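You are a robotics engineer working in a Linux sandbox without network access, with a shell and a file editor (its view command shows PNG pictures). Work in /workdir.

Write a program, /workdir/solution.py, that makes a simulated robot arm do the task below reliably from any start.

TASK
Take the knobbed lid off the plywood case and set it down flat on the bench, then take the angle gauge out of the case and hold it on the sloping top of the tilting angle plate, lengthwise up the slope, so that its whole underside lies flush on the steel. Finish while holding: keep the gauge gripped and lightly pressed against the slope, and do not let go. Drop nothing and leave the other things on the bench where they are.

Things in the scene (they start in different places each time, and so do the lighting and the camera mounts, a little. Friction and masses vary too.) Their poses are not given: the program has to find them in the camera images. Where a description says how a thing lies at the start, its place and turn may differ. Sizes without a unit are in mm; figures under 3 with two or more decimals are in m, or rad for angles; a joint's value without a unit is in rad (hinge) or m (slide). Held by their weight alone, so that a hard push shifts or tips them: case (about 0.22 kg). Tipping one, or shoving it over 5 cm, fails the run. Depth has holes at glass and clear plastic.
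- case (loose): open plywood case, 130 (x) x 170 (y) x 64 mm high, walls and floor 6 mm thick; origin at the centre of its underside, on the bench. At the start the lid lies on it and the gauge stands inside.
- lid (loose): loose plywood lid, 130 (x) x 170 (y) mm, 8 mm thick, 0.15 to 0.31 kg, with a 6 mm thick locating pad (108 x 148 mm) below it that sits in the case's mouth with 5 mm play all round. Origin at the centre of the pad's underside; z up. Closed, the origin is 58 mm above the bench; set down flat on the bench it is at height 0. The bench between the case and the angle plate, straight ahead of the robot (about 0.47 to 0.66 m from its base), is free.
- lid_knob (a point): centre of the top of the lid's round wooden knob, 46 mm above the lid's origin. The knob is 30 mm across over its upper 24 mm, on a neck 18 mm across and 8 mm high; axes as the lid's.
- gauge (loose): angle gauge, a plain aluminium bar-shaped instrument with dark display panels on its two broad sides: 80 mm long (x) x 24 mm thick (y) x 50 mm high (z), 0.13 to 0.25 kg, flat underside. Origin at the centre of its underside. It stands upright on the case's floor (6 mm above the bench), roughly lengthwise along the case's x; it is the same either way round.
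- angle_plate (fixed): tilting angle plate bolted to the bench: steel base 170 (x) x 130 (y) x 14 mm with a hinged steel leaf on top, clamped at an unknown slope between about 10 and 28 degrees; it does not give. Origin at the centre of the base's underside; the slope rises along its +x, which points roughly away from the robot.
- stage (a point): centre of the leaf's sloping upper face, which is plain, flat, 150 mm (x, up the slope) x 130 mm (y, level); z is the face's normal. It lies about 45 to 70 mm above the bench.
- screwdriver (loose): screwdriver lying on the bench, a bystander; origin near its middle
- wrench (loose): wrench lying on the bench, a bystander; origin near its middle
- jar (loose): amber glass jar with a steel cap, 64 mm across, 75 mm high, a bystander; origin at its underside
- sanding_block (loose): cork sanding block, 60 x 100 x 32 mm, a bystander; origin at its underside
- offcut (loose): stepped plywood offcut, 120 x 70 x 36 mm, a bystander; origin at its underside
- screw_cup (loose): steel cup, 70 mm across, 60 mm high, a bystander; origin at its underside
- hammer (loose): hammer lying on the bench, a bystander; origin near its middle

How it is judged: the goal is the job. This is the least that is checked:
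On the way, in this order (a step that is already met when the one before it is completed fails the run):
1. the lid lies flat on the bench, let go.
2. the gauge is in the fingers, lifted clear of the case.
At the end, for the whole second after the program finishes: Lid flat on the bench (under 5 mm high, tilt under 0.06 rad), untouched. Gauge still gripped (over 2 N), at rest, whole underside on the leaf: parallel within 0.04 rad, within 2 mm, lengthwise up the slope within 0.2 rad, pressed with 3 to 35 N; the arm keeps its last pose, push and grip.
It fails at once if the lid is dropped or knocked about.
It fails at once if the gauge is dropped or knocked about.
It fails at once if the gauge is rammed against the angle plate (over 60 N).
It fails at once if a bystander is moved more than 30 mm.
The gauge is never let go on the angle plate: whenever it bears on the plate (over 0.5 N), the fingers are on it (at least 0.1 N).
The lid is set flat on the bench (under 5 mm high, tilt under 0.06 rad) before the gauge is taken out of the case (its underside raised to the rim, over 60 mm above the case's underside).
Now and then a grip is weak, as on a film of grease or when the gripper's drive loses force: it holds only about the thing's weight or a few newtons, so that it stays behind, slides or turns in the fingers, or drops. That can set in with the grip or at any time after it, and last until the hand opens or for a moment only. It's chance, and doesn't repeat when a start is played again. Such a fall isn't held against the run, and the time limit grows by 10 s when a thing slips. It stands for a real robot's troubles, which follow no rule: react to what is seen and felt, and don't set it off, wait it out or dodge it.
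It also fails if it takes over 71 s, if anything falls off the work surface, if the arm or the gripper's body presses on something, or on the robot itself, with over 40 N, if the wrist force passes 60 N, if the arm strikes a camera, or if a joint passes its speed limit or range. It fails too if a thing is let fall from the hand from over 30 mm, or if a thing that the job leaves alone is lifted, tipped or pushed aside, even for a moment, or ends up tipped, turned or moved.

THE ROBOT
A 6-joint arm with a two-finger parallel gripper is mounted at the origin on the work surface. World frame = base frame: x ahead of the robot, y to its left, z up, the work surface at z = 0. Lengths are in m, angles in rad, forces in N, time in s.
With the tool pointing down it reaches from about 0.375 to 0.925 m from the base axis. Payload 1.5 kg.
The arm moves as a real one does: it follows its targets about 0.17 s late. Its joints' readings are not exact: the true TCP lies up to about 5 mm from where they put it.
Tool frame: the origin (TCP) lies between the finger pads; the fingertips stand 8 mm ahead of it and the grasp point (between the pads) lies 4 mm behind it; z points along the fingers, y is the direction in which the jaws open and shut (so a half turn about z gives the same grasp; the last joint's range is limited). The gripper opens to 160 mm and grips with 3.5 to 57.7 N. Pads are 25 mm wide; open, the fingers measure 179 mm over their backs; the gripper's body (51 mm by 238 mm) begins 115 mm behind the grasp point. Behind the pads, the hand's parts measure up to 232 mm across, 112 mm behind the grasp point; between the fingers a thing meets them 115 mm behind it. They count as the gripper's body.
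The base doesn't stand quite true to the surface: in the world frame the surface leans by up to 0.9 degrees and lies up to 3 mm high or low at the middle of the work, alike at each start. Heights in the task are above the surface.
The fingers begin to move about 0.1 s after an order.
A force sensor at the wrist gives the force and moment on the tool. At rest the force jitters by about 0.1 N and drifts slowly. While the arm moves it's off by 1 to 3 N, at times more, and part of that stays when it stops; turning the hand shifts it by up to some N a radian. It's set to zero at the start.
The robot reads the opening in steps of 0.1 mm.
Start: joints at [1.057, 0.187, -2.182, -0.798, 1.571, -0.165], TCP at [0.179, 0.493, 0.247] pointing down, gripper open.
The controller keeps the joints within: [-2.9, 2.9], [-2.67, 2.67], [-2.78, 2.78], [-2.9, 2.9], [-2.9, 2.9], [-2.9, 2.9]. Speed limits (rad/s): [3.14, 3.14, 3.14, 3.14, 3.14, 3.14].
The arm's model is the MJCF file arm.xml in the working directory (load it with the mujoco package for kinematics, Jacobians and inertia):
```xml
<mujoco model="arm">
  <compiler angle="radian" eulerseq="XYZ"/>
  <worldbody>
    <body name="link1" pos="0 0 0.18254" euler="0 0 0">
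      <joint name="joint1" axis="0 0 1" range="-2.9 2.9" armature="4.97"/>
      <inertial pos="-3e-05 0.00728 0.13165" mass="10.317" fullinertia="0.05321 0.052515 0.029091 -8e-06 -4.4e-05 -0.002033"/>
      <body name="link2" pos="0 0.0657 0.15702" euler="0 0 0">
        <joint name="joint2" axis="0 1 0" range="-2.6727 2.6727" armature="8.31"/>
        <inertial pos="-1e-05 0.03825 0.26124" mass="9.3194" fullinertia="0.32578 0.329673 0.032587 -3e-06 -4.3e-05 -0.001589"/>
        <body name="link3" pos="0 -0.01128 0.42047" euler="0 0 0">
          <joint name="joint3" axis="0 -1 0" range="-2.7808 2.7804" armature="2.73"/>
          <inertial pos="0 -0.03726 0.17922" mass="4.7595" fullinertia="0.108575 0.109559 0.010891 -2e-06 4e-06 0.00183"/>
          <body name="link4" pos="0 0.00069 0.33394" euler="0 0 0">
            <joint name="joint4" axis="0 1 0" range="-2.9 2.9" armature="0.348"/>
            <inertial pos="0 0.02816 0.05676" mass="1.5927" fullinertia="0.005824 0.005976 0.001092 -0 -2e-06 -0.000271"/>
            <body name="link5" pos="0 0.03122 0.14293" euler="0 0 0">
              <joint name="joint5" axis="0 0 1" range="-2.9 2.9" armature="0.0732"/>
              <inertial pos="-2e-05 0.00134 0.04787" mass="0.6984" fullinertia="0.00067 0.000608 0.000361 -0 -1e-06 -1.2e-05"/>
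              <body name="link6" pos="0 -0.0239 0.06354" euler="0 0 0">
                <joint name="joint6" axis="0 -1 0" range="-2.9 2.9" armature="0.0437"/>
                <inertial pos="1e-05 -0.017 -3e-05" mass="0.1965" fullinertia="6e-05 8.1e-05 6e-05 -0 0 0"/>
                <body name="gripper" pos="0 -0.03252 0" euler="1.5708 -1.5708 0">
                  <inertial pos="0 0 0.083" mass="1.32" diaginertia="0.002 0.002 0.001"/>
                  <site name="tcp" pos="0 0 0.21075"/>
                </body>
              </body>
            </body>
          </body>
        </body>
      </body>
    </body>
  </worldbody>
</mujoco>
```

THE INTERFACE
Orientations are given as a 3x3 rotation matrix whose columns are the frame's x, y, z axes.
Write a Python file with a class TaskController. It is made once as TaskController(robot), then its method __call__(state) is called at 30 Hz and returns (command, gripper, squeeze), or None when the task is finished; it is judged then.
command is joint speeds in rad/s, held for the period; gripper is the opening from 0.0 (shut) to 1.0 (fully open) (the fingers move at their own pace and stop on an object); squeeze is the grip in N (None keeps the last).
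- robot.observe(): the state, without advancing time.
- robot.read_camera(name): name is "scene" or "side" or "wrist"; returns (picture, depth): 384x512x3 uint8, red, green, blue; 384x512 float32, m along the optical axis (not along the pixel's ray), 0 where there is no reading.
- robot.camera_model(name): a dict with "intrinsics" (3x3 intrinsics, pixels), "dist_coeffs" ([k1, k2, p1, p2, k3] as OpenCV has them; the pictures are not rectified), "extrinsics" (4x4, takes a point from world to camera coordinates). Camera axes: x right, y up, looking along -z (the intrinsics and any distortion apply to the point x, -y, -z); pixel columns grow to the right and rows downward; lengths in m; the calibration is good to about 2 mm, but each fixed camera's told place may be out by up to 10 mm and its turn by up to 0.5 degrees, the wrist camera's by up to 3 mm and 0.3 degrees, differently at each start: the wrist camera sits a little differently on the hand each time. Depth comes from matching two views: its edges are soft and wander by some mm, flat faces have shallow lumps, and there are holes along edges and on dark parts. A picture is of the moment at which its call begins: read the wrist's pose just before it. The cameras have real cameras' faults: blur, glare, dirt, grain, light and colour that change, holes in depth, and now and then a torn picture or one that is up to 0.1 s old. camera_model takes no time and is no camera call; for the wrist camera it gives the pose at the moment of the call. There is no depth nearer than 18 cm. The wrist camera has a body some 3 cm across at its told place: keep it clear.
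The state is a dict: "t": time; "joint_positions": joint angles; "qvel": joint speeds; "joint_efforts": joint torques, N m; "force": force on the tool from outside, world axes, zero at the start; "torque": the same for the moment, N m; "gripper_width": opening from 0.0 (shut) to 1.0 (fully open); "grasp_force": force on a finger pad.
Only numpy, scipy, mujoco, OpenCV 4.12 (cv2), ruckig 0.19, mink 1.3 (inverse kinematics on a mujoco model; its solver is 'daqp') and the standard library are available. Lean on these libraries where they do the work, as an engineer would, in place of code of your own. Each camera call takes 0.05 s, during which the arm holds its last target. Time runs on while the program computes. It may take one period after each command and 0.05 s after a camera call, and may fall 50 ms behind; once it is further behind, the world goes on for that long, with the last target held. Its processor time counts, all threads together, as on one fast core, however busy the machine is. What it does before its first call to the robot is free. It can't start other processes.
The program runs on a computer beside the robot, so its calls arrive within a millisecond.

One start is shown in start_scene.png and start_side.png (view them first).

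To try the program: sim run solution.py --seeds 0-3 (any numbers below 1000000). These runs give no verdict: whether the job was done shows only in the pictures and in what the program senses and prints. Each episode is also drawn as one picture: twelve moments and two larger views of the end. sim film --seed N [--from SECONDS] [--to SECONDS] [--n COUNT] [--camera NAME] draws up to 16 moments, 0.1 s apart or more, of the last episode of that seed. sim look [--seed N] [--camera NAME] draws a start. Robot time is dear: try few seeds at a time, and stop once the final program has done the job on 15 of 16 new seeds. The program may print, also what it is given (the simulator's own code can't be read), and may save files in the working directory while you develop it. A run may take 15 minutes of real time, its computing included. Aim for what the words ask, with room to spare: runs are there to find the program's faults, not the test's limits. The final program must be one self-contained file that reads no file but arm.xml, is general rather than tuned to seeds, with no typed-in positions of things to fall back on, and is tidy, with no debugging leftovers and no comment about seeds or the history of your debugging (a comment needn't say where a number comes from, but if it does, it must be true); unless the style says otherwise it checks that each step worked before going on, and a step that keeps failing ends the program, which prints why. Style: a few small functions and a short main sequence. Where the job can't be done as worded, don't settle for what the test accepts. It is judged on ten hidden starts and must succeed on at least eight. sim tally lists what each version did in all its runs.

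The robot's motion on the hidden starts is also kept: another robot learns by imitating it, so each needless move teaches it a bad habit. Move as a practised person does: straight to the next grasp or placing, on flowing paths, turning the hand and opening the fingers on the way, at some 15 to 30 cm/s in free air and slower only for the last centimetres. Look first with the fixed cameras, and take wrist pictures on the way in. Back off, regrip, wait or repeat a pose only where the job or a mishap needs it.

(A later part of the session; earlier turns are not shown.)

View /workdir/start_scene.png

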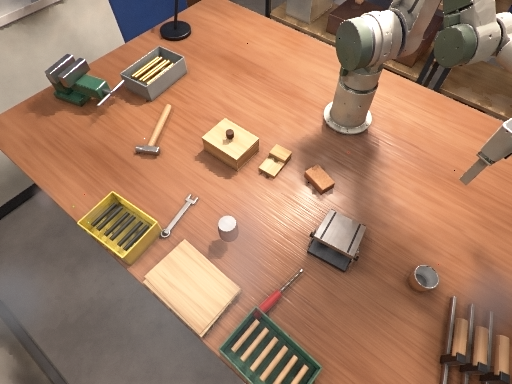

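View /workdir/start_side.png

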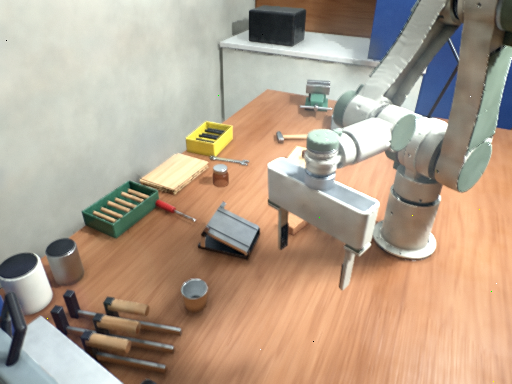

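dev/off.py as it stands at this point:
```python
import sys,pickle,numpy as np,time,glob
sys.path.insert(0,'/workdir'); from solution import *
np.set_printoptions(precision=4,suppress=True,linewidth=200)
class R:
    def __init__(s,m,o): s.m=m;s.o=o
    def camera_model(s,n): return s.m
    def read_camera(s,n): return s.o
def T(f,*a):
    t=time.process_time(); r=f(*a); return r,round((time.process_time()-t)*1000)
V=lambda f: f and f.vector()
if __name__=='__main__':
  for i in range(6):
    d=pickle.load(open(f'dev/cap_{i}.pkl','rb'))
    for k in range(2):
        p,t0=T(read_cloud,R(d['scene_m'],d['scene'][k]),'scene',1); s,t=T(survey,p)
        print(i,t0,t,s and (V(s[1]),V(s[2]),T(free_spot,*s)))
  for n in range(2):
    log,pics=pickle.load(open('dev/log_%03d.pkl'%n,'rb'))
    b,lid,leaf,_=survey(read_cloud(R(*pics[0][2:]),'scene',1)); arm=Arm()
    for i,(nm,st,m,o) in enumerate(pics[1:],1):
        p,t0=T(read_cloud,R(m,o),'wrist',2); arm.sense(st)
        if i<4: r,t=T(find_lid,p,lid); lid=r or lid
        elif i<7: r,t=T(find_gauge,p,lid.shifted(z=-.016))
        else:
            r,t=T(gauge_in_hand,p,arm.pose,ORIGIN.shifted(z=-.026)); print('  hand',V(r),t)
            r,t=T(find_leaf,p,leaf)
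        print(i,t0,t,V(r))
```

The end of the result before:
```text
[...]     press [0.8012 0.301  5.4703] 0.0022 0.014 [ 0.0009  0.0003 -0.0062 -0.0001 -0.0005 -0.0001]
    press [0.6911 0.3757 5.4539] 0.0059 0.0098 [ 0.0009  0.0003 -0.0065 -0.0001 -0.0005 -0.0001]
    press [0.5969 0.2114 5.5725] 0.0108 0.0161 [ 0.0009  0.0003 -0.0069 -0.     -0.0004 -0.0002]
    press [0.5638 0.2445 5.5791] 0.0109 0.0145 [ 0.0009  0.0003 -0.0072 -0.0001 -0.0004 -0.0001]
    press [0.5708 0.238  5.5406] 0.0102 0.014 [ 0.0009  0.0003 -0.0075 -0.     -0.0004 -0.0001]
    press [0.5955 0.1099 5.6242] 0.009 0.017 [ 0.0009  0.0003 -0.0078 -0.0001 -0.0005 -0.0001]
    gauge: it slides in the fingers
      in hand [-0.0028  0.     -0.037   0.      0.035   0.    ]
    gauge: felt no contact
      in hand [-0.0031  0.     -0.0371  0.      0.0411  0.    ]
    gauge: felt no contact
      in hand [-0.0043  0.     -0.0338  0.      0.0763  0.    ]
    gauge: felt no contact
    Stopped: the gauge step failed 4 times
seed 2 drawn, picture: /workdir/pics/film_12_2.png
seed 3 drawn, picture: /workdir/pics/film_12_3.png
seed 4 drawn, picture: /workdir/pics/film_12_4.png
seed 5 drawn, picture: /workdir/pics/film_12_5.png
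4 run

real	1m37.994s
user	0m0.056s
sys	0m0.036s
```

```bash
cd /workdir; cat > dev/tr.py <<'E'
import sys,pickle,numpy as np
np.set_printoptions(precision=4,suppress=True,linewidth=200)
log,p=pickle.load(open('dev/log_%03d.pkl'%int(sys.argv[1]),'rb'))
a,b,k=float(sys.argv[2]),float(sys.argv[3]),int(sys.argv[4])
print([round(x[1]['t'],1) for x in p])
for l in [l for l in log if a<l['t']<b][::k]: print('%.2f'%l['t'],l['pose'],'tz %.4f'%l['target'][2],l['force'].round(1),round(l['gripper_width']*160,1),round(l['grasp_force'],1))
E
python dev/tr.py 2 10 33 5
```

View /workdir/pics/film_12_5.png

```text
[0.0, 3.8, 3.9, 4.0, 7.2, 9.2, 11.2, 11.3, 11.5, 13.7, 16.2, 16.3, 16.5, 26.4, 30.0, 33.6]
10.03 [ 0.5589  0.0332  0.1032  0.0005 -0.0162 -0.0068] tz 0.1366 [ 2.2 -1.3  1.2] 70.0 0.0
10.20 [ 0.5586  0.0325  0.1341  0.0031 -0.0207 -0.0069] tz 0.1474 [3.3 0.4 0.8] 94.3 0.0
10.37 [ 0.556   0.0192  0.1477  0.0075 -0.022  -0.0072] tz 0.1490 [2.9 0.  1.3] 99.8 0.0
10.53 [ 0.5463 -0.0121  0.1481  0.013  -0.0134 -0.0064] tz 0.1505 [3.4 0.1 0.2] 99.9 0.0
10.70 [ 0.5359 -0.0547  0.1496  0.0207 -0.0123 -0.0065] tz 0.1521 [ 2.  -0.9 -0.1] 99.9 0.0
10.87 [ 0.5249 -0.0997  0.1512  0.0299 -0.0122 -0.0064] tz 0.1536 [ 2.9 -1.1 -0.8] 99.9 0.0
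11.03 [ 0.5147 -0.1424  0.1531  0.0377 -0.0138 -0.0077] tz 0.1545 [ 2.7 -0.9  2.3] 99.9 0.0
11.20 [ 0.5064 -0.1717  0.1535  0.0428 -0.0122 -0.0071] tz 0.1548 [ 3.  -1.8  0.1] 99.9 0.0
11.47 [ 0.5046 -0.1847  0.1549  0.0493 -0.0154 -0.0074] tz 0.1503 [ 2.8 -0.8  0.5] 84.3 0.0
11.68 [ 0.5058 -0.1853  0.1508  0.044  -0.0172 -0.0079] tz 0.1376 [ 3.1 -1.4  1. ] 51.3 0.0
11.85 [ 0.5068 -0.1835  0.1393  0.0315 -0.0183 -0.0076] tz 0.1119 [ 3.  -1.5  1.5] 50.1 0.0
12.02 [ 0.5079 -0.181   0.1153  0.0242 -0.0174 -0.006 ] tz 0.0822 [ 3.  -1.5  0.9] 50.0 0.0
12.18 [ 0.5089 -0.1783  0.0857  0.0183 -0.0158 -0.0038] tz 0.0542 [ 3.5 -2.   1.3] 50.0 0.0
12.35 [ 0.5087 -0.1751  0.0568  0.0129 -0.0125 -0.0008] tz 0.0383 [ 3.2 -0.4 -0.2] 50.0 0.0
12.52 [ 0.5093 -0.1724  0.0387  0.0092 -0.012   0.0005] tz 0.0317 [ 2.9 -1.3 -0.7] 50.0 0.0
12.68 [ 0.5108 -0.1709  0.0325  0.0078 -0.0152 -0.0005] tz 0.0315 [ 2.8 -1.3 -0.5] 50.0 0.0
12.85 [ 0.5116 -0.1709  0.0324  0.0074 -0.018  -0.002 ] tz 0.0315 [ 3.  -1.   0.2] 37.4 0.0
13.02 [ 0.5118 -0.1707  0.0324  0.0073 -0.0187 -0.0017] tz 0.0315 [ 2.  -0.6  2.3] 23.9 40.0
13.18 [ 0.5119 -0.1708  0.0323  0.0072 -0.0188 -0.0021] tz 0.0346 [ 2.3 -0.9  2.9] 23.9 40.0
13.35 [ 0.5101 -0.1701  0.0332  0.007  -0.0126  0.0009] tz 0.0535 [ 2.5 -0.5 -3.6] 23.9 40.0
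13.52 [ 0.51   -0.17    0.0506  0.0071 -0.0123  0.0004] tz 0.0897 [ 2.9 -1.5 -2.4] 23.9 40.0
13.68 [ 0.5104 -0.1701  0.0845  0.0071 -0.0133 -0.0017] tz 0.1285 [ 2.8 -1.4 -2.6] 23.9 40.0
13.90 [ 0.5112 -0.1704  0.1285  0.0073 -0.0185 -0.0065] tz 0.1533 [ 3.5 -0.9 -1.9] 23.9 40.0
14.07 [ 0.5103 -0.1672  0.1506  0.004  -0.021  -0.0084] tz 0.1604 [ 2.5 -2.1 -1.8] 23.9 40.0
14.23 [ 0.5093 -0.1502  0.16   -0.0069 -0.0368 -0.0085] tz 0.1616 [ 4.1 -1.8 -1.4] 23.9 40.0
14.40 [ 0.5048 -0.1148  0.1606 -0.0263 -0.064  -0.0072] tz 0.1630 [ 3.9 -2.3 -0.9] 23.9 40.0
14.57 [ 0.5004 -0.0703  0.1622 -0.0503 -0.1039 -0.0078] tz 0.1644 [ 3.2 -1.8 -1.6] 23.9 40.0
14.73 [ 0.4963 -0.0241  0.1642 -0.0759 -0.1473 -0.0078] tz 0.1658 [ 3.   0.1 -1. ] 23.9 40.0
14.90 [ 0.4918  0.0222  0.1657 -0.1022 -0.1896 -0.008 ] tz 0.1672 [ 2.  -2.3 -3.2] 23.9 40.0
15.07 [ 0.4872  0.0685  0.167  -0.1285 -0.2315 -0.0082] tz 0.1686 [ 2.  -0.  -1.6] 23.9 40.0
15.23 [ 0.4825  0.1149  0.1682 -0.1548 -0.2731 -0.0082] tz 0.1700 [ 0.9 -1.6 -1.4] 23.9 40.0
15.40 [ 0.4768  0.1611  0.1689 -0.1807 -0.3129 -0.009 ] tz 0.1713 [ 2.  -1.8 -2.3] 23.9 40.0
15.57 [ 0.4721  0.2076  0.1703 -0.2069 -0.3556 -0.0085] tz 0.1727 [ 0.7 -1.  -2.7] 23.9 40.0
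15.73 [ 0.4673  0.254   0.1717 -0.2332 -0.3978 -0.0082] tz 0.1741 [ 0.9 -0.9 -2.6] 23.9 40.0
15.90 [ 0.4623  0.3002  0.1727 -0.2586 -0.4388 -0.0082] tz 0.1753 [-0.  -1.8 -1.9] 23.9 40.0
16.07 [ 0.4576  0.3409  0.1738 -0.2793 -0.4743 -0.0071] tz 0.1759 [ 0.3 -0.2 -1.6] 23.9 40.0
16.28 [ 0.4544  0.3682  0.1749 -0.2944 -0.5004 -0.0068] tz 0.1755 [ 0.4  0.3 -1.6] 23.9 40.0
16.55 [ 0.4568  0.3717  0.1736 -0.3016 -0.5083 -0.008 ] tz 0.1684 [ 0.7 -1.  -1.8] 23.9 40.0
16.72 [ 0.4603  0.3732  0.1691 -0.3    -0.51   -0.0044] tz 0.1531 [ 0.3 -0.6 -0.8] 23.9 40.0
16.88 [ 0.469   0.3727  0.1551 -0.2978 -0.5153 -0.001 ] tz 0.1303 [ 0.8 -0.8 -1.3] 23.9 40.0
17.05 [ 0.4805  0.3706  0.1322 -0.2937 -0.5235 -0.0014] tz 0.1145 [ 1.  -0.7 -1.2] 23.9 40.0
17.22 [ 0.4894  0.3688  0.1143 -0.2894 -0.5284 -0.002 ] tz 0.1056 [ 1.4 -1.1 -2.6] 23.9 40.0
17.38 [ 0.4958  0.3694  0.1065 -0.2873 -0.5308  0.0049] tz 0.0984 [ 0.3 -0.6 -0.7] 23.9 40.0
17.55 [ 0.5001  0.3693  0.0997 -0.2848 -0.5297  0.0074] tz 0.0956 [ 0.3 -1.2 -1.2] 23.9 40.0
17.72 [ 0.502   0.3692  0.0965 -0.2839 -0.5297  0.0086] tz 0.0934 [ 0.5 -0.9 -1.9] 23.9 40.0
17.88 [ 0.5032  0.369   0.0942 -0.2836 -0.5297  0.0089] tz 0.0912 [ 0.5 -1.1 -1.7] 23.9 40.0
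18.05 [ 0.5044  0.3686  0.0917 -0.2836 -0.5295  0.0086] tz 0.0890 [ 0.8 -0.5 -1.2] 23.9 40.0
18.22 [ 0.5058  0.3684  0.0899 -0.284  -0.5303  0.0094] tz 0.0899 [-2.8 -1.6  2. ] 23.9 40.0
18.38 [ 0.5065  0.3685  0.0896 -0.2846 -0.531   0.0103] tz 0.0896 [-0.3 -0.6  1.2] 23.9 40.0
18.55 [ 0.5063  0.3685  0.0894 -0.2837 -0.5295  0.009 ] tz 0.0892 [-0.  -0.3 -0. ] 23.9 40.0
18.72 [ 0.5062  0.3685  0.0894 -0.2836 -0.5291  0.009 ] tz 0.0888 [-1.4 -0.3  1. ] 23.9 40.0
18.88 [ 0.5063  0.3685  0.0894 -0.2834 -0.5291  0.0092] tz 0.0885 [-2.5 -0.6  1.9] 23.9 40.0
19.05 [ 0.5069  0.3684  0.0893 -0.2838 -0.5301  0.0091] tz 0.0883 [-2.1 -0.4  3.1] 23.9 40.0
19.22 [ 0.5072  0.3683  0.089  -0.2843 -0.5305  0.0094] tz 0.0880 [-1.3 -0.1  3.7] 23.9 40.0
19.38 [ 0.5073  0.3682  0.0886 -0.2842 -0.5304  0.0092] tz 0.0878 [-1.3  0.   3.9] 23.9 40.0
19.55 [ 0.5072  0.3681  0.0881 -0.2838 -0.5299  0.0087] tz 0.0876 [-1.  -0.   3.7] 23.9 40.0
19.72 [ 0.5073  0.368   0.0877 -0.2837 -0.5297  0.0084] tz 0.0873 [-1.   0.1  3.8] 23.9 40.0
19.88 [ 0.5074  0.368   0.0875 -0.2836 -0.5296  0.0083] tz 0.0871 [-0.9  0.   3.7] 23.9 40.0
20.05 [ 0.5075  0.3679  0.0872 -0.2837 -0.5295  0.0084] tz 0.0868 [-1.3  0.1  3.9] 23.9 40.0
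20.22 [ 0.5076  0.3679  0.0869 -0.2836 -0.5294  0.0083] tz 0.0866 [-1.   0.2  3.9] 23.9 40.0
20.38 [ 0.5077  0.3679  0.0867 -0.2836 -0.5294  0.0084] tz 0.0864 [-1.1  0.   3.7] 23.9 40.0
20.55 [ 0.5078  0.3679  0.0865 -0.2836 -0.5294  0.0084] tz 0.0861 [-1.3  0.1  3.8] 23.9 40.0
20.72 [ 0.5079  0.3678  0.0862 -0.2835 -0.5294  0.0083] tz 0.0859 [-1.2 -0.   3.8] 23.9 40.0
20.88 [ 0.5081  0.3678  0.086  -0.2835 -0.5294  0.0083] tz 0.0856 [-1.2 -0.4  3.7] 23.9 40.0
21.05 [ 0.5082  0.3677  0.0857 -0.2835 -0.5294  0.0083] tz 0.0854 [-1.4 -0.   4. ] 23.9 40.0
21.22 [ 0.5083  0.3677  0.0855 -0.2836 -0.5294  0.0083] tz 0.0852 [-1.  -0.3  3.8] 23.9 40.0
21.38 [ 0.5084  0.3677  0.0853 -0.2836 -0.5294  0.0083] tz 0.0849 [-1.  -0.1  4.2] 23.9 40.0
21.55 [ 0.5086  0.3676  0.085  -0.2836 -0.5294  0.0083] tz 0.0847 [-1.1 -0.2  4. ] 23.9 40.0
21.72 [ 0.5087  0.3676  0.0848 -0.2836 -0.5295  0.0083] tz 0.0845 [-1.3  0.   3.9] 23.9 40.0
21.88 [ 0.5088  0.3676  0.0846 -0.2836 -0.5294  0.0083] tz 0.0842 [-1.2  0.1  3.8] 23.9 40.0
22.05 [ 0.509   0.3675  0.0843 -0.2836 -0.5294  0.0083] tz 0.0840 [-0.9  0.1  3.9] 23.9 40.0
22.22 [ 0.5091  0.3675  0.0841 -0.2836 -0.5295  0.0083] tz 0.0838 [-1.1  0.   3.7] 23.9 40.0
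22.38 [ 0.5092  0.3675  0.0839 -0.2835 -0.5295  0.0083] tz 0.0835 [-1.2  0.2  3.6] 23.9 40.0
22.55 [ 0.5093  0.3674  0.0836 -0.2836 -0.5295  0.0084] tz 0.0833 [-1.4 -0.   3.7] 23.9 40.0
22.72 [ 0.5095  0.3674  0.0834 -0.2836 -0.5294  0.0083] tz 0.0830 [-1.3  0.   3.8] 23.9 40.0
22.88 [ 0.5096  0.3674  0.0832 -0.2836 -0.5295  0.0084] tz 0.0828 [-1.4  0.1  3.6] 23.9 40.0
23.05 [ 0.5097  0.3673  0.0829 -0.2835 -0.5295  0.0083] tz 0.0826 [-1.4  0.   3.8] 23.9 40.0
23.22 [ 0.5098  0.3673  0.0827 -0.2836 -0.5295  0.0083] tz 0.0823 [-1.6  0.1  3.8] 23.9 40.0
23.38 [ 0.51    0.3672  0.0824 -0.2836 -0.5295  0.0083] tz 0.0824 [-1.4 -0.1  3.8] 23.9 40.0
23.55 [ 0.51    0.3673  0.0823 -0.2834 -0.5292  0.0082] tz 0.0905 [-1.2  0.1  2.7] 23.9 40.0
23.72 [ 0.5089  0.3661  0.0871 -0.2804 -0.5241  0.0016] tz 0.1160 [-0.8 -0.9 -3.9] 23.9 40.0
23.88 [ 0.5097  0.3667  0.1119 -0.2822 -0.5265  0.0051] tz 0.1473 [ 0.3  0.3 -2.8] 23.9 40.0
24.05 [ 0.5102  0.3671  0.1433 -0.2841 -0.5291  0.0088] tz 0.1666 [ 0.3 -1.  -0.6] 23.9 40.0
24.22 [ 0.5106  0.3674  0.1653 -0.2857 -0.5316  0.0124] tz 0.1699 [-0.3 -0.8 -0.6] 23.9 40.0
24.38 [ 0.5096  0.3641  0.169  -0.2797 -0.5253  0.0081] tz 0.1696 [ 0.3 -0.3 -1.2] 23.9 40.0
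24.55 [ 0.5094  0.3464  0.1681 -0.2684 -0.5078  0.0051] tz 0.1690 [-0.   0.5 -2. ] 23.9 40.0
24.72 [ 0.51    0.311   0.1677 -0.2503 -0.4767  0.0031] tz 0.1682 [ 1.1  0.4 -2.1] 23.9 40.0
24.88 [ 0.5107  0.2656  0.1672 -0.2281 -0.4372  0.0006] tz 0.1675 [ 0.8 -0.9 -0.7] 23.9 40.0
25.05 [ 0.511   0.2188  0.1667 -0.2039 -0.3958 -0.001 ] tz 0.1667 [ 1.1  0.1 -2.1] 23.9 40.0
25.22 [ 0.5115  0.1721  0.1665 -0.1794 -0.3554 -0.0019] tz 0.1659 [ 1.5 -2.1 -0.9] 23.9 40.0
25.38 [ 0.5116  0.1254  0.166  -0.1543 -0.3139 -0.0037] tz 0.1651 [ 1.1 -1.2 -0.7] 23.9 40.0
25.55 [ 0.5115  0.0786  0.1653 -0.1293 -0.2718 -0.0054] tz 0.1644 [ 2.2 -0.1 -1.8] 23.9 40.0
25.72 [ 0.5103  0.0321  0.1639 -0.1042 -0.2275 -0.007 ] tz 0.1636 [ 3.3 -0.5 -0.9] 23.9 40.0
25.88 [ 0.5102 -0.0145  0.1633 -0.0793 -0.1857 -0.0083] tz 0.1628 [ 1.8 -1.  -0.1] 23.9 40.0
26.05 [ 0.51   -0.0609  0.1623 -0.0542 -0.1432 -0.0093] tz 0.1620 [ 1.6 -1.7 -0.3] 23.9 40.0
26.22 [ 0.5099 -0.1065  0.1615 -0.0301 -0.102  -0.0094] tz 0.1614 [ 2.2 -0.5 -1. ] 23.9 40.0
26.38 [ 0.5098 -0.1446  0.1611 -0.0115 -0.0687 -0.0102] tz 0.1611 [ 2.8 -2.3 -2.5] 23.9 40.0
26.60 [ 0.5102 -0.1659  0.161   0.0024 -0.0501 -0.008 ] tz 0.1558 [ 3.  -1.  -2.3] 23.9 40.0
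26.77 [ 0.5115 -0.1695  0.1562  0.0073 -0.0478 -0.0078] tz 0.1379 [ 2.8 -0.8 -1.5] 23.9 40.0
26.93 [ 0.5122 -0.1702  0.1399  0.0085 -0.0472 -0.0067] tz 0.1179 [ 2.8 -1.1 -1. ] 23.9 40.0
27.10 [ 0.512  -0.1701  0.1197  0.0085 -0.0465 -0.0049] tz 0.0979 [ 3.1 -1.4 -1.6] 23.9 40.0
27.27 [ 0.5123 -0.1703  0.0997  0.0085 -0.0475 -0.0039] tz 0.0779 [ 2.6 -0.5 -2.1] 23.9 40.0
27.43 [ 0.5126 -0.1704  0.0796  0.0085 -0.0486 -0.003 ] tz 0.0593 [ 2.9 -0.7 -2.2] 23.9 40.0
27.60 [ 0.5114 -0.1698  0.0603  0.0082 -0.0464 -0.0004] tz 0.0516 [ 2.4 -1.5 -2.3] 23.9 40.0
27.77 [ 0.5118 -0.1701  0.0518  0.0078 -0.0489 -0.0004] tz 0.0490 [ 2.7 -1.2 -1.9] 23.9 40.0
27.93 [ 0.5129 -0.1707  0.05    0.0077 -0.0528 -0.002 ] tz 0.0465 [ 2.9 -0.8 -1.8] 23.9 40.0
28.10 [ 0.5128 -0.1707  0.0474  0.0075 -0.0527 -0.0019] tz 0.0440 [ 2.9 -1.2 -1.6] 23.9 40.0
28.27 [ 0.5126 -0.1706  0.0446  0.0074 -0.0523 -0.0016] tz 0.0415 [ 2.9 -0.7 -1.8] 23.9 40.0
28.43 [ 0.5126 -0.1706  0.0419  0.0074 -0.052  -0.0014] tz 0.0390 [ 3.2 -1.1 -1.5] 23.9 40.0
28.60 [ 0.5126 -0.1706  0.0394  0.0074 -0.0519 -0.0014] tz 0.0365 [ 2.5 -0.8 -1.8] 23.9 40.0
28.77 [ 0.5127 -0.1706  0.0369  0.0074 -0.052  -0.0014] tz 0.0340 [ 2.1 -1.2 -1.7] 23.9 40.0
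28.93 [ 0.5127 -0.1706  0.0344  0.0073 -0.052  -0.0013] tz 0.0317 [ 2.4 -1.2 -1.6] 23.9 40.0
29.10 [ 0.5126 -0.1706  0.032   0.0072 -0.0514 -0.0011] tz 0.0322 [ 2.9 -1.1 -2.3] 23.9 40.0
29.27 [ 0.5126 -0.1706  0.0322  0.0072 -0.0515 -0.001 ] tz 0.0437 [ 3.1 -1.  -2.3] 23.9 40.0
29.43 [ 0.5122 -0.1704  0.0422  0.007  -0.0494  0.0001] tz 0.0741 [ 2.1 -0.7 -3.5] 23.9 40.0
29.60 [ 0.5123 -0.1705  0.0703  0.007  -0.0494  0.    ] tz 0.1158 [ 3.3 -1.3 -2. ] 23.9 40.0
29.77 [ 0.5122 -0.1703  0.1103  0.0072 -0.0511 -0.0008] tz 0.1510 [ 1.6 -0.6 -3.2] 23.9 40.0
29.93 [ 0.513  -0.1707  0.1473  0.0074 -0.056  -0.0035] tz 0.1678 [ 2.5 -1.5 -0.7] 23.9 40.0
30.15 [ 0.5125 -0.1705  0.1682  0.0069 -0.0558 -0.0035] tz 0.1678 [ 2.9 -1.1 -1.4] 23.9 40.0
30.32 [ 0.5122 -0.1706  0.1674  0.0067 -0.0521 -0.0055] tz 0.1517 [ 2. -1. -1.] 23.9 40.0
30.48 [ 0.5129 -0.1708  0.1534  0.0069 -0.0515 -0.0059] tz 0.1317 [ 2.7 -1.3 -1.5] 23.9 40.0
30.65 [ 0.5122 -0.1705  0.1332  0.0067 -0.0487 -0.0045] tz 0.1117 [ 2.9 -0.3 -1.2] 23.9 40.0
30.82 [ 0.5124 -0.1704  0.1131  0.0071 -0.0487 -0.0035] tz 0.0917 [ 3.2 -1.  -1.2] 23.9 40.0
30.98 [ 0.5127 -0.1702  0.0931  0.0076 -0.0491 -0.0027] tz 0.0717 [ 2.5 -1.5 -1.1] 23.9 40.0
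31.15 [ 0.5128 -0.17    0.0731  0.008  -0.0493 -0.0017] tz 0.0556 [ 3.4 -1.  -0.7] 23.9 40.0
31.32 [ 0.5111 -0.1692  0.0556  0.0079 -0.0457  0.0013] tz 0.0505 [ 3.3 -1.2 -2.9] 23.9 40.0
31.48 [ 0.5123 -0.1702  0.0509  0.0076 -0.0505 -0.0009] tz 0.0480 [ 3.1 -1.  -1.9] 23.9 40.0
31.65 [ 0.5129 -0.1706  0.049   0.0075 -0.0529 -0.002 ] tz 0.0455 [ 2.9 -1.5 -2. ] 23.9 40.0
31.82 [ 0.5127 -0.1706  0.0463  0.0074 -0.0525 -0.0017] tz 0.0430 [ 2.8 -1.1 -1.7] 23.9 40.0
31.98 [ 0.5127 -0.1706  0.0435  0.0073 -0.0522 -0.0015] tz 0.0405 [ 2.9 -1.2 -1.8] 23.9 40.0
32.15 [ 0.5126 -0.1706  0.0409  0.0073 -0.052  -0.0014] tz 0.0380 [ 2.8 -1.3 -1.7] 23.9 40.0
32.32 [ 0.5126 -0.1706  0.0384  0.0073 -0.0519 -0.0013] tz 0.0355 [ 3.  -0.8 -1.8] 23.9 40.0
32.48 [ 0.5127 -0.1706  0.0358  0.0073 -0.0519 -0.0013] tz 0.0330 [ 3.  -1.1 -1.6] 23.9 40.0
32.65 [ 0.5127 -0.1706  0.0333  0.0073 -0.0519 -0.0013] tz 0.0316 [ 2.7 -1.1 -1.7] 23.9 40.0
32.82 [ 0.5125 -0.1705  0.0317  0.0073 -0.0513 -0.001 ] tz 0.0347 [ 2.9 -1.1 -2.2] 23.9 40.0
32.98 [ 0.5125 -0.1706  0.0341  0.0072 -0.0505 -0.0005] tz 0.0536 [ 3.1 -0.9 -2.4] 23.9 40.0
```

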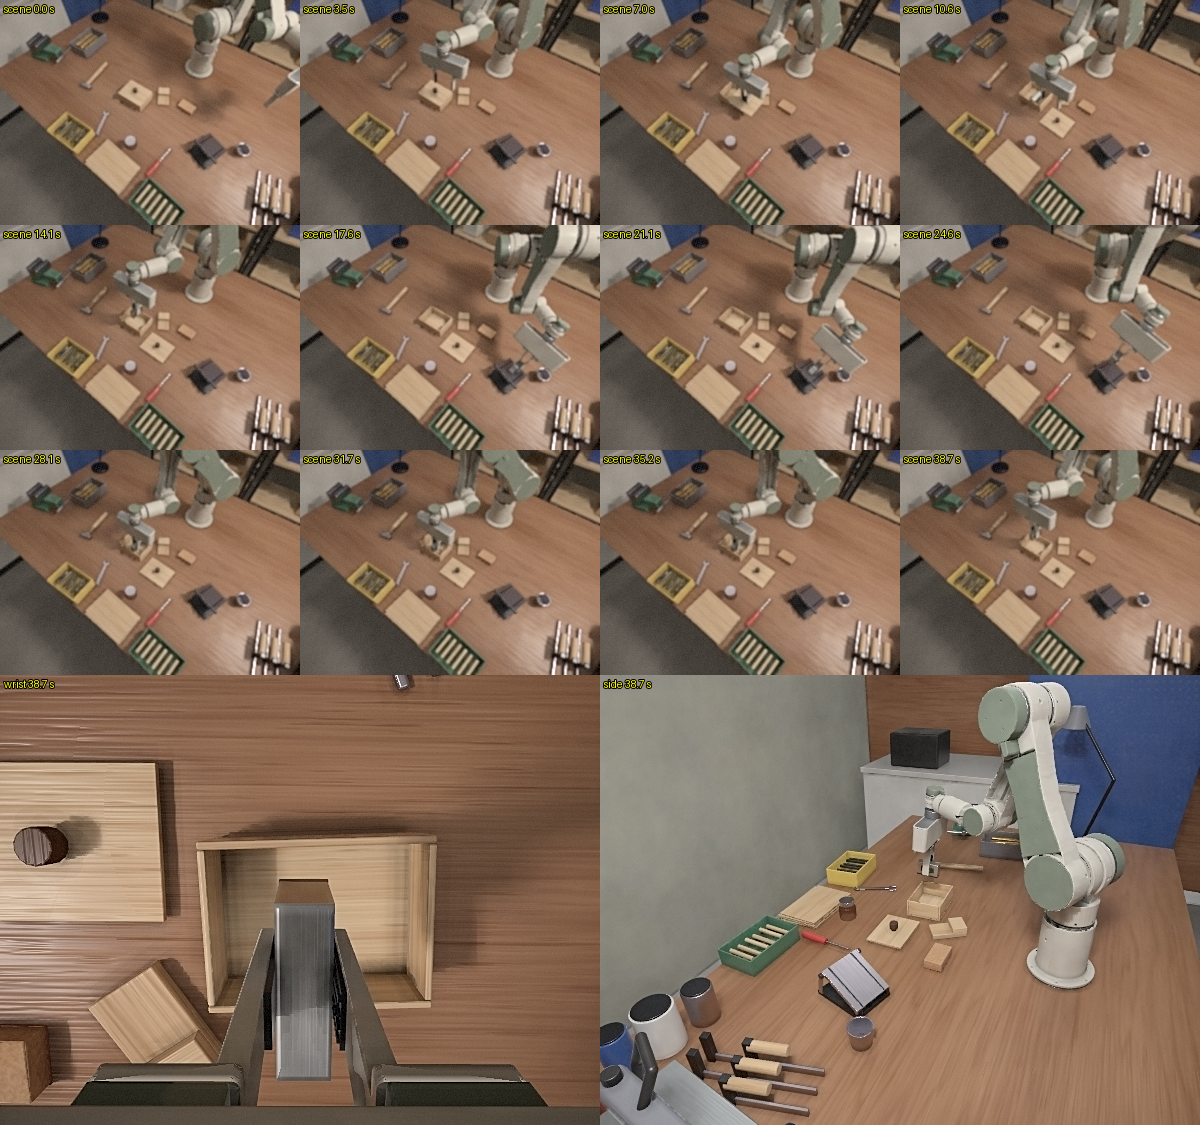

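```bash
cd /workdir; cat > dev/prof.py <<'E'
import sys; sys.path.insert(0,'dev')
from off import *
arm=Arm();out=[]
for n,ids in ((2,(9,10,11,12,13,14)),(4,(9,10,12)),(5,(9,10,12))):
    log,pics=pickle.load(open('dev/log_%03d.pkl'%n,'rb'))
    for i in ids:
        nm,st,m,o=pics[i];arm.sense(st);p=arm.pose.local(read_cloud(R(m,o),'wrist',2))
        p=p[(abs(p[:,1])<.006)&(np.hypot(p[:,0],p[:,2])<.062)]
        im=np.full((400,500,3),255,np.uint8)
        cv2.rectangle(im,(50,200-120),(450,200+130),(0,200,0))
        for x,y,z in p: cv2.circle(im,(int(250+x*5000),int(200-z*5000)),1,(0,0,255),-1)
        cv2.putText(im,f'{n} {i} {len(p)}',(5,20),0,.6,(0,0,0));out.append(im)
cv2.imwrite('dev/a.png',np.vstack([np.hstack(out[i:i+4]) for i in range(0,12,4)]))
E
python dev/prof.py
```

View /workdir/dev/a.png

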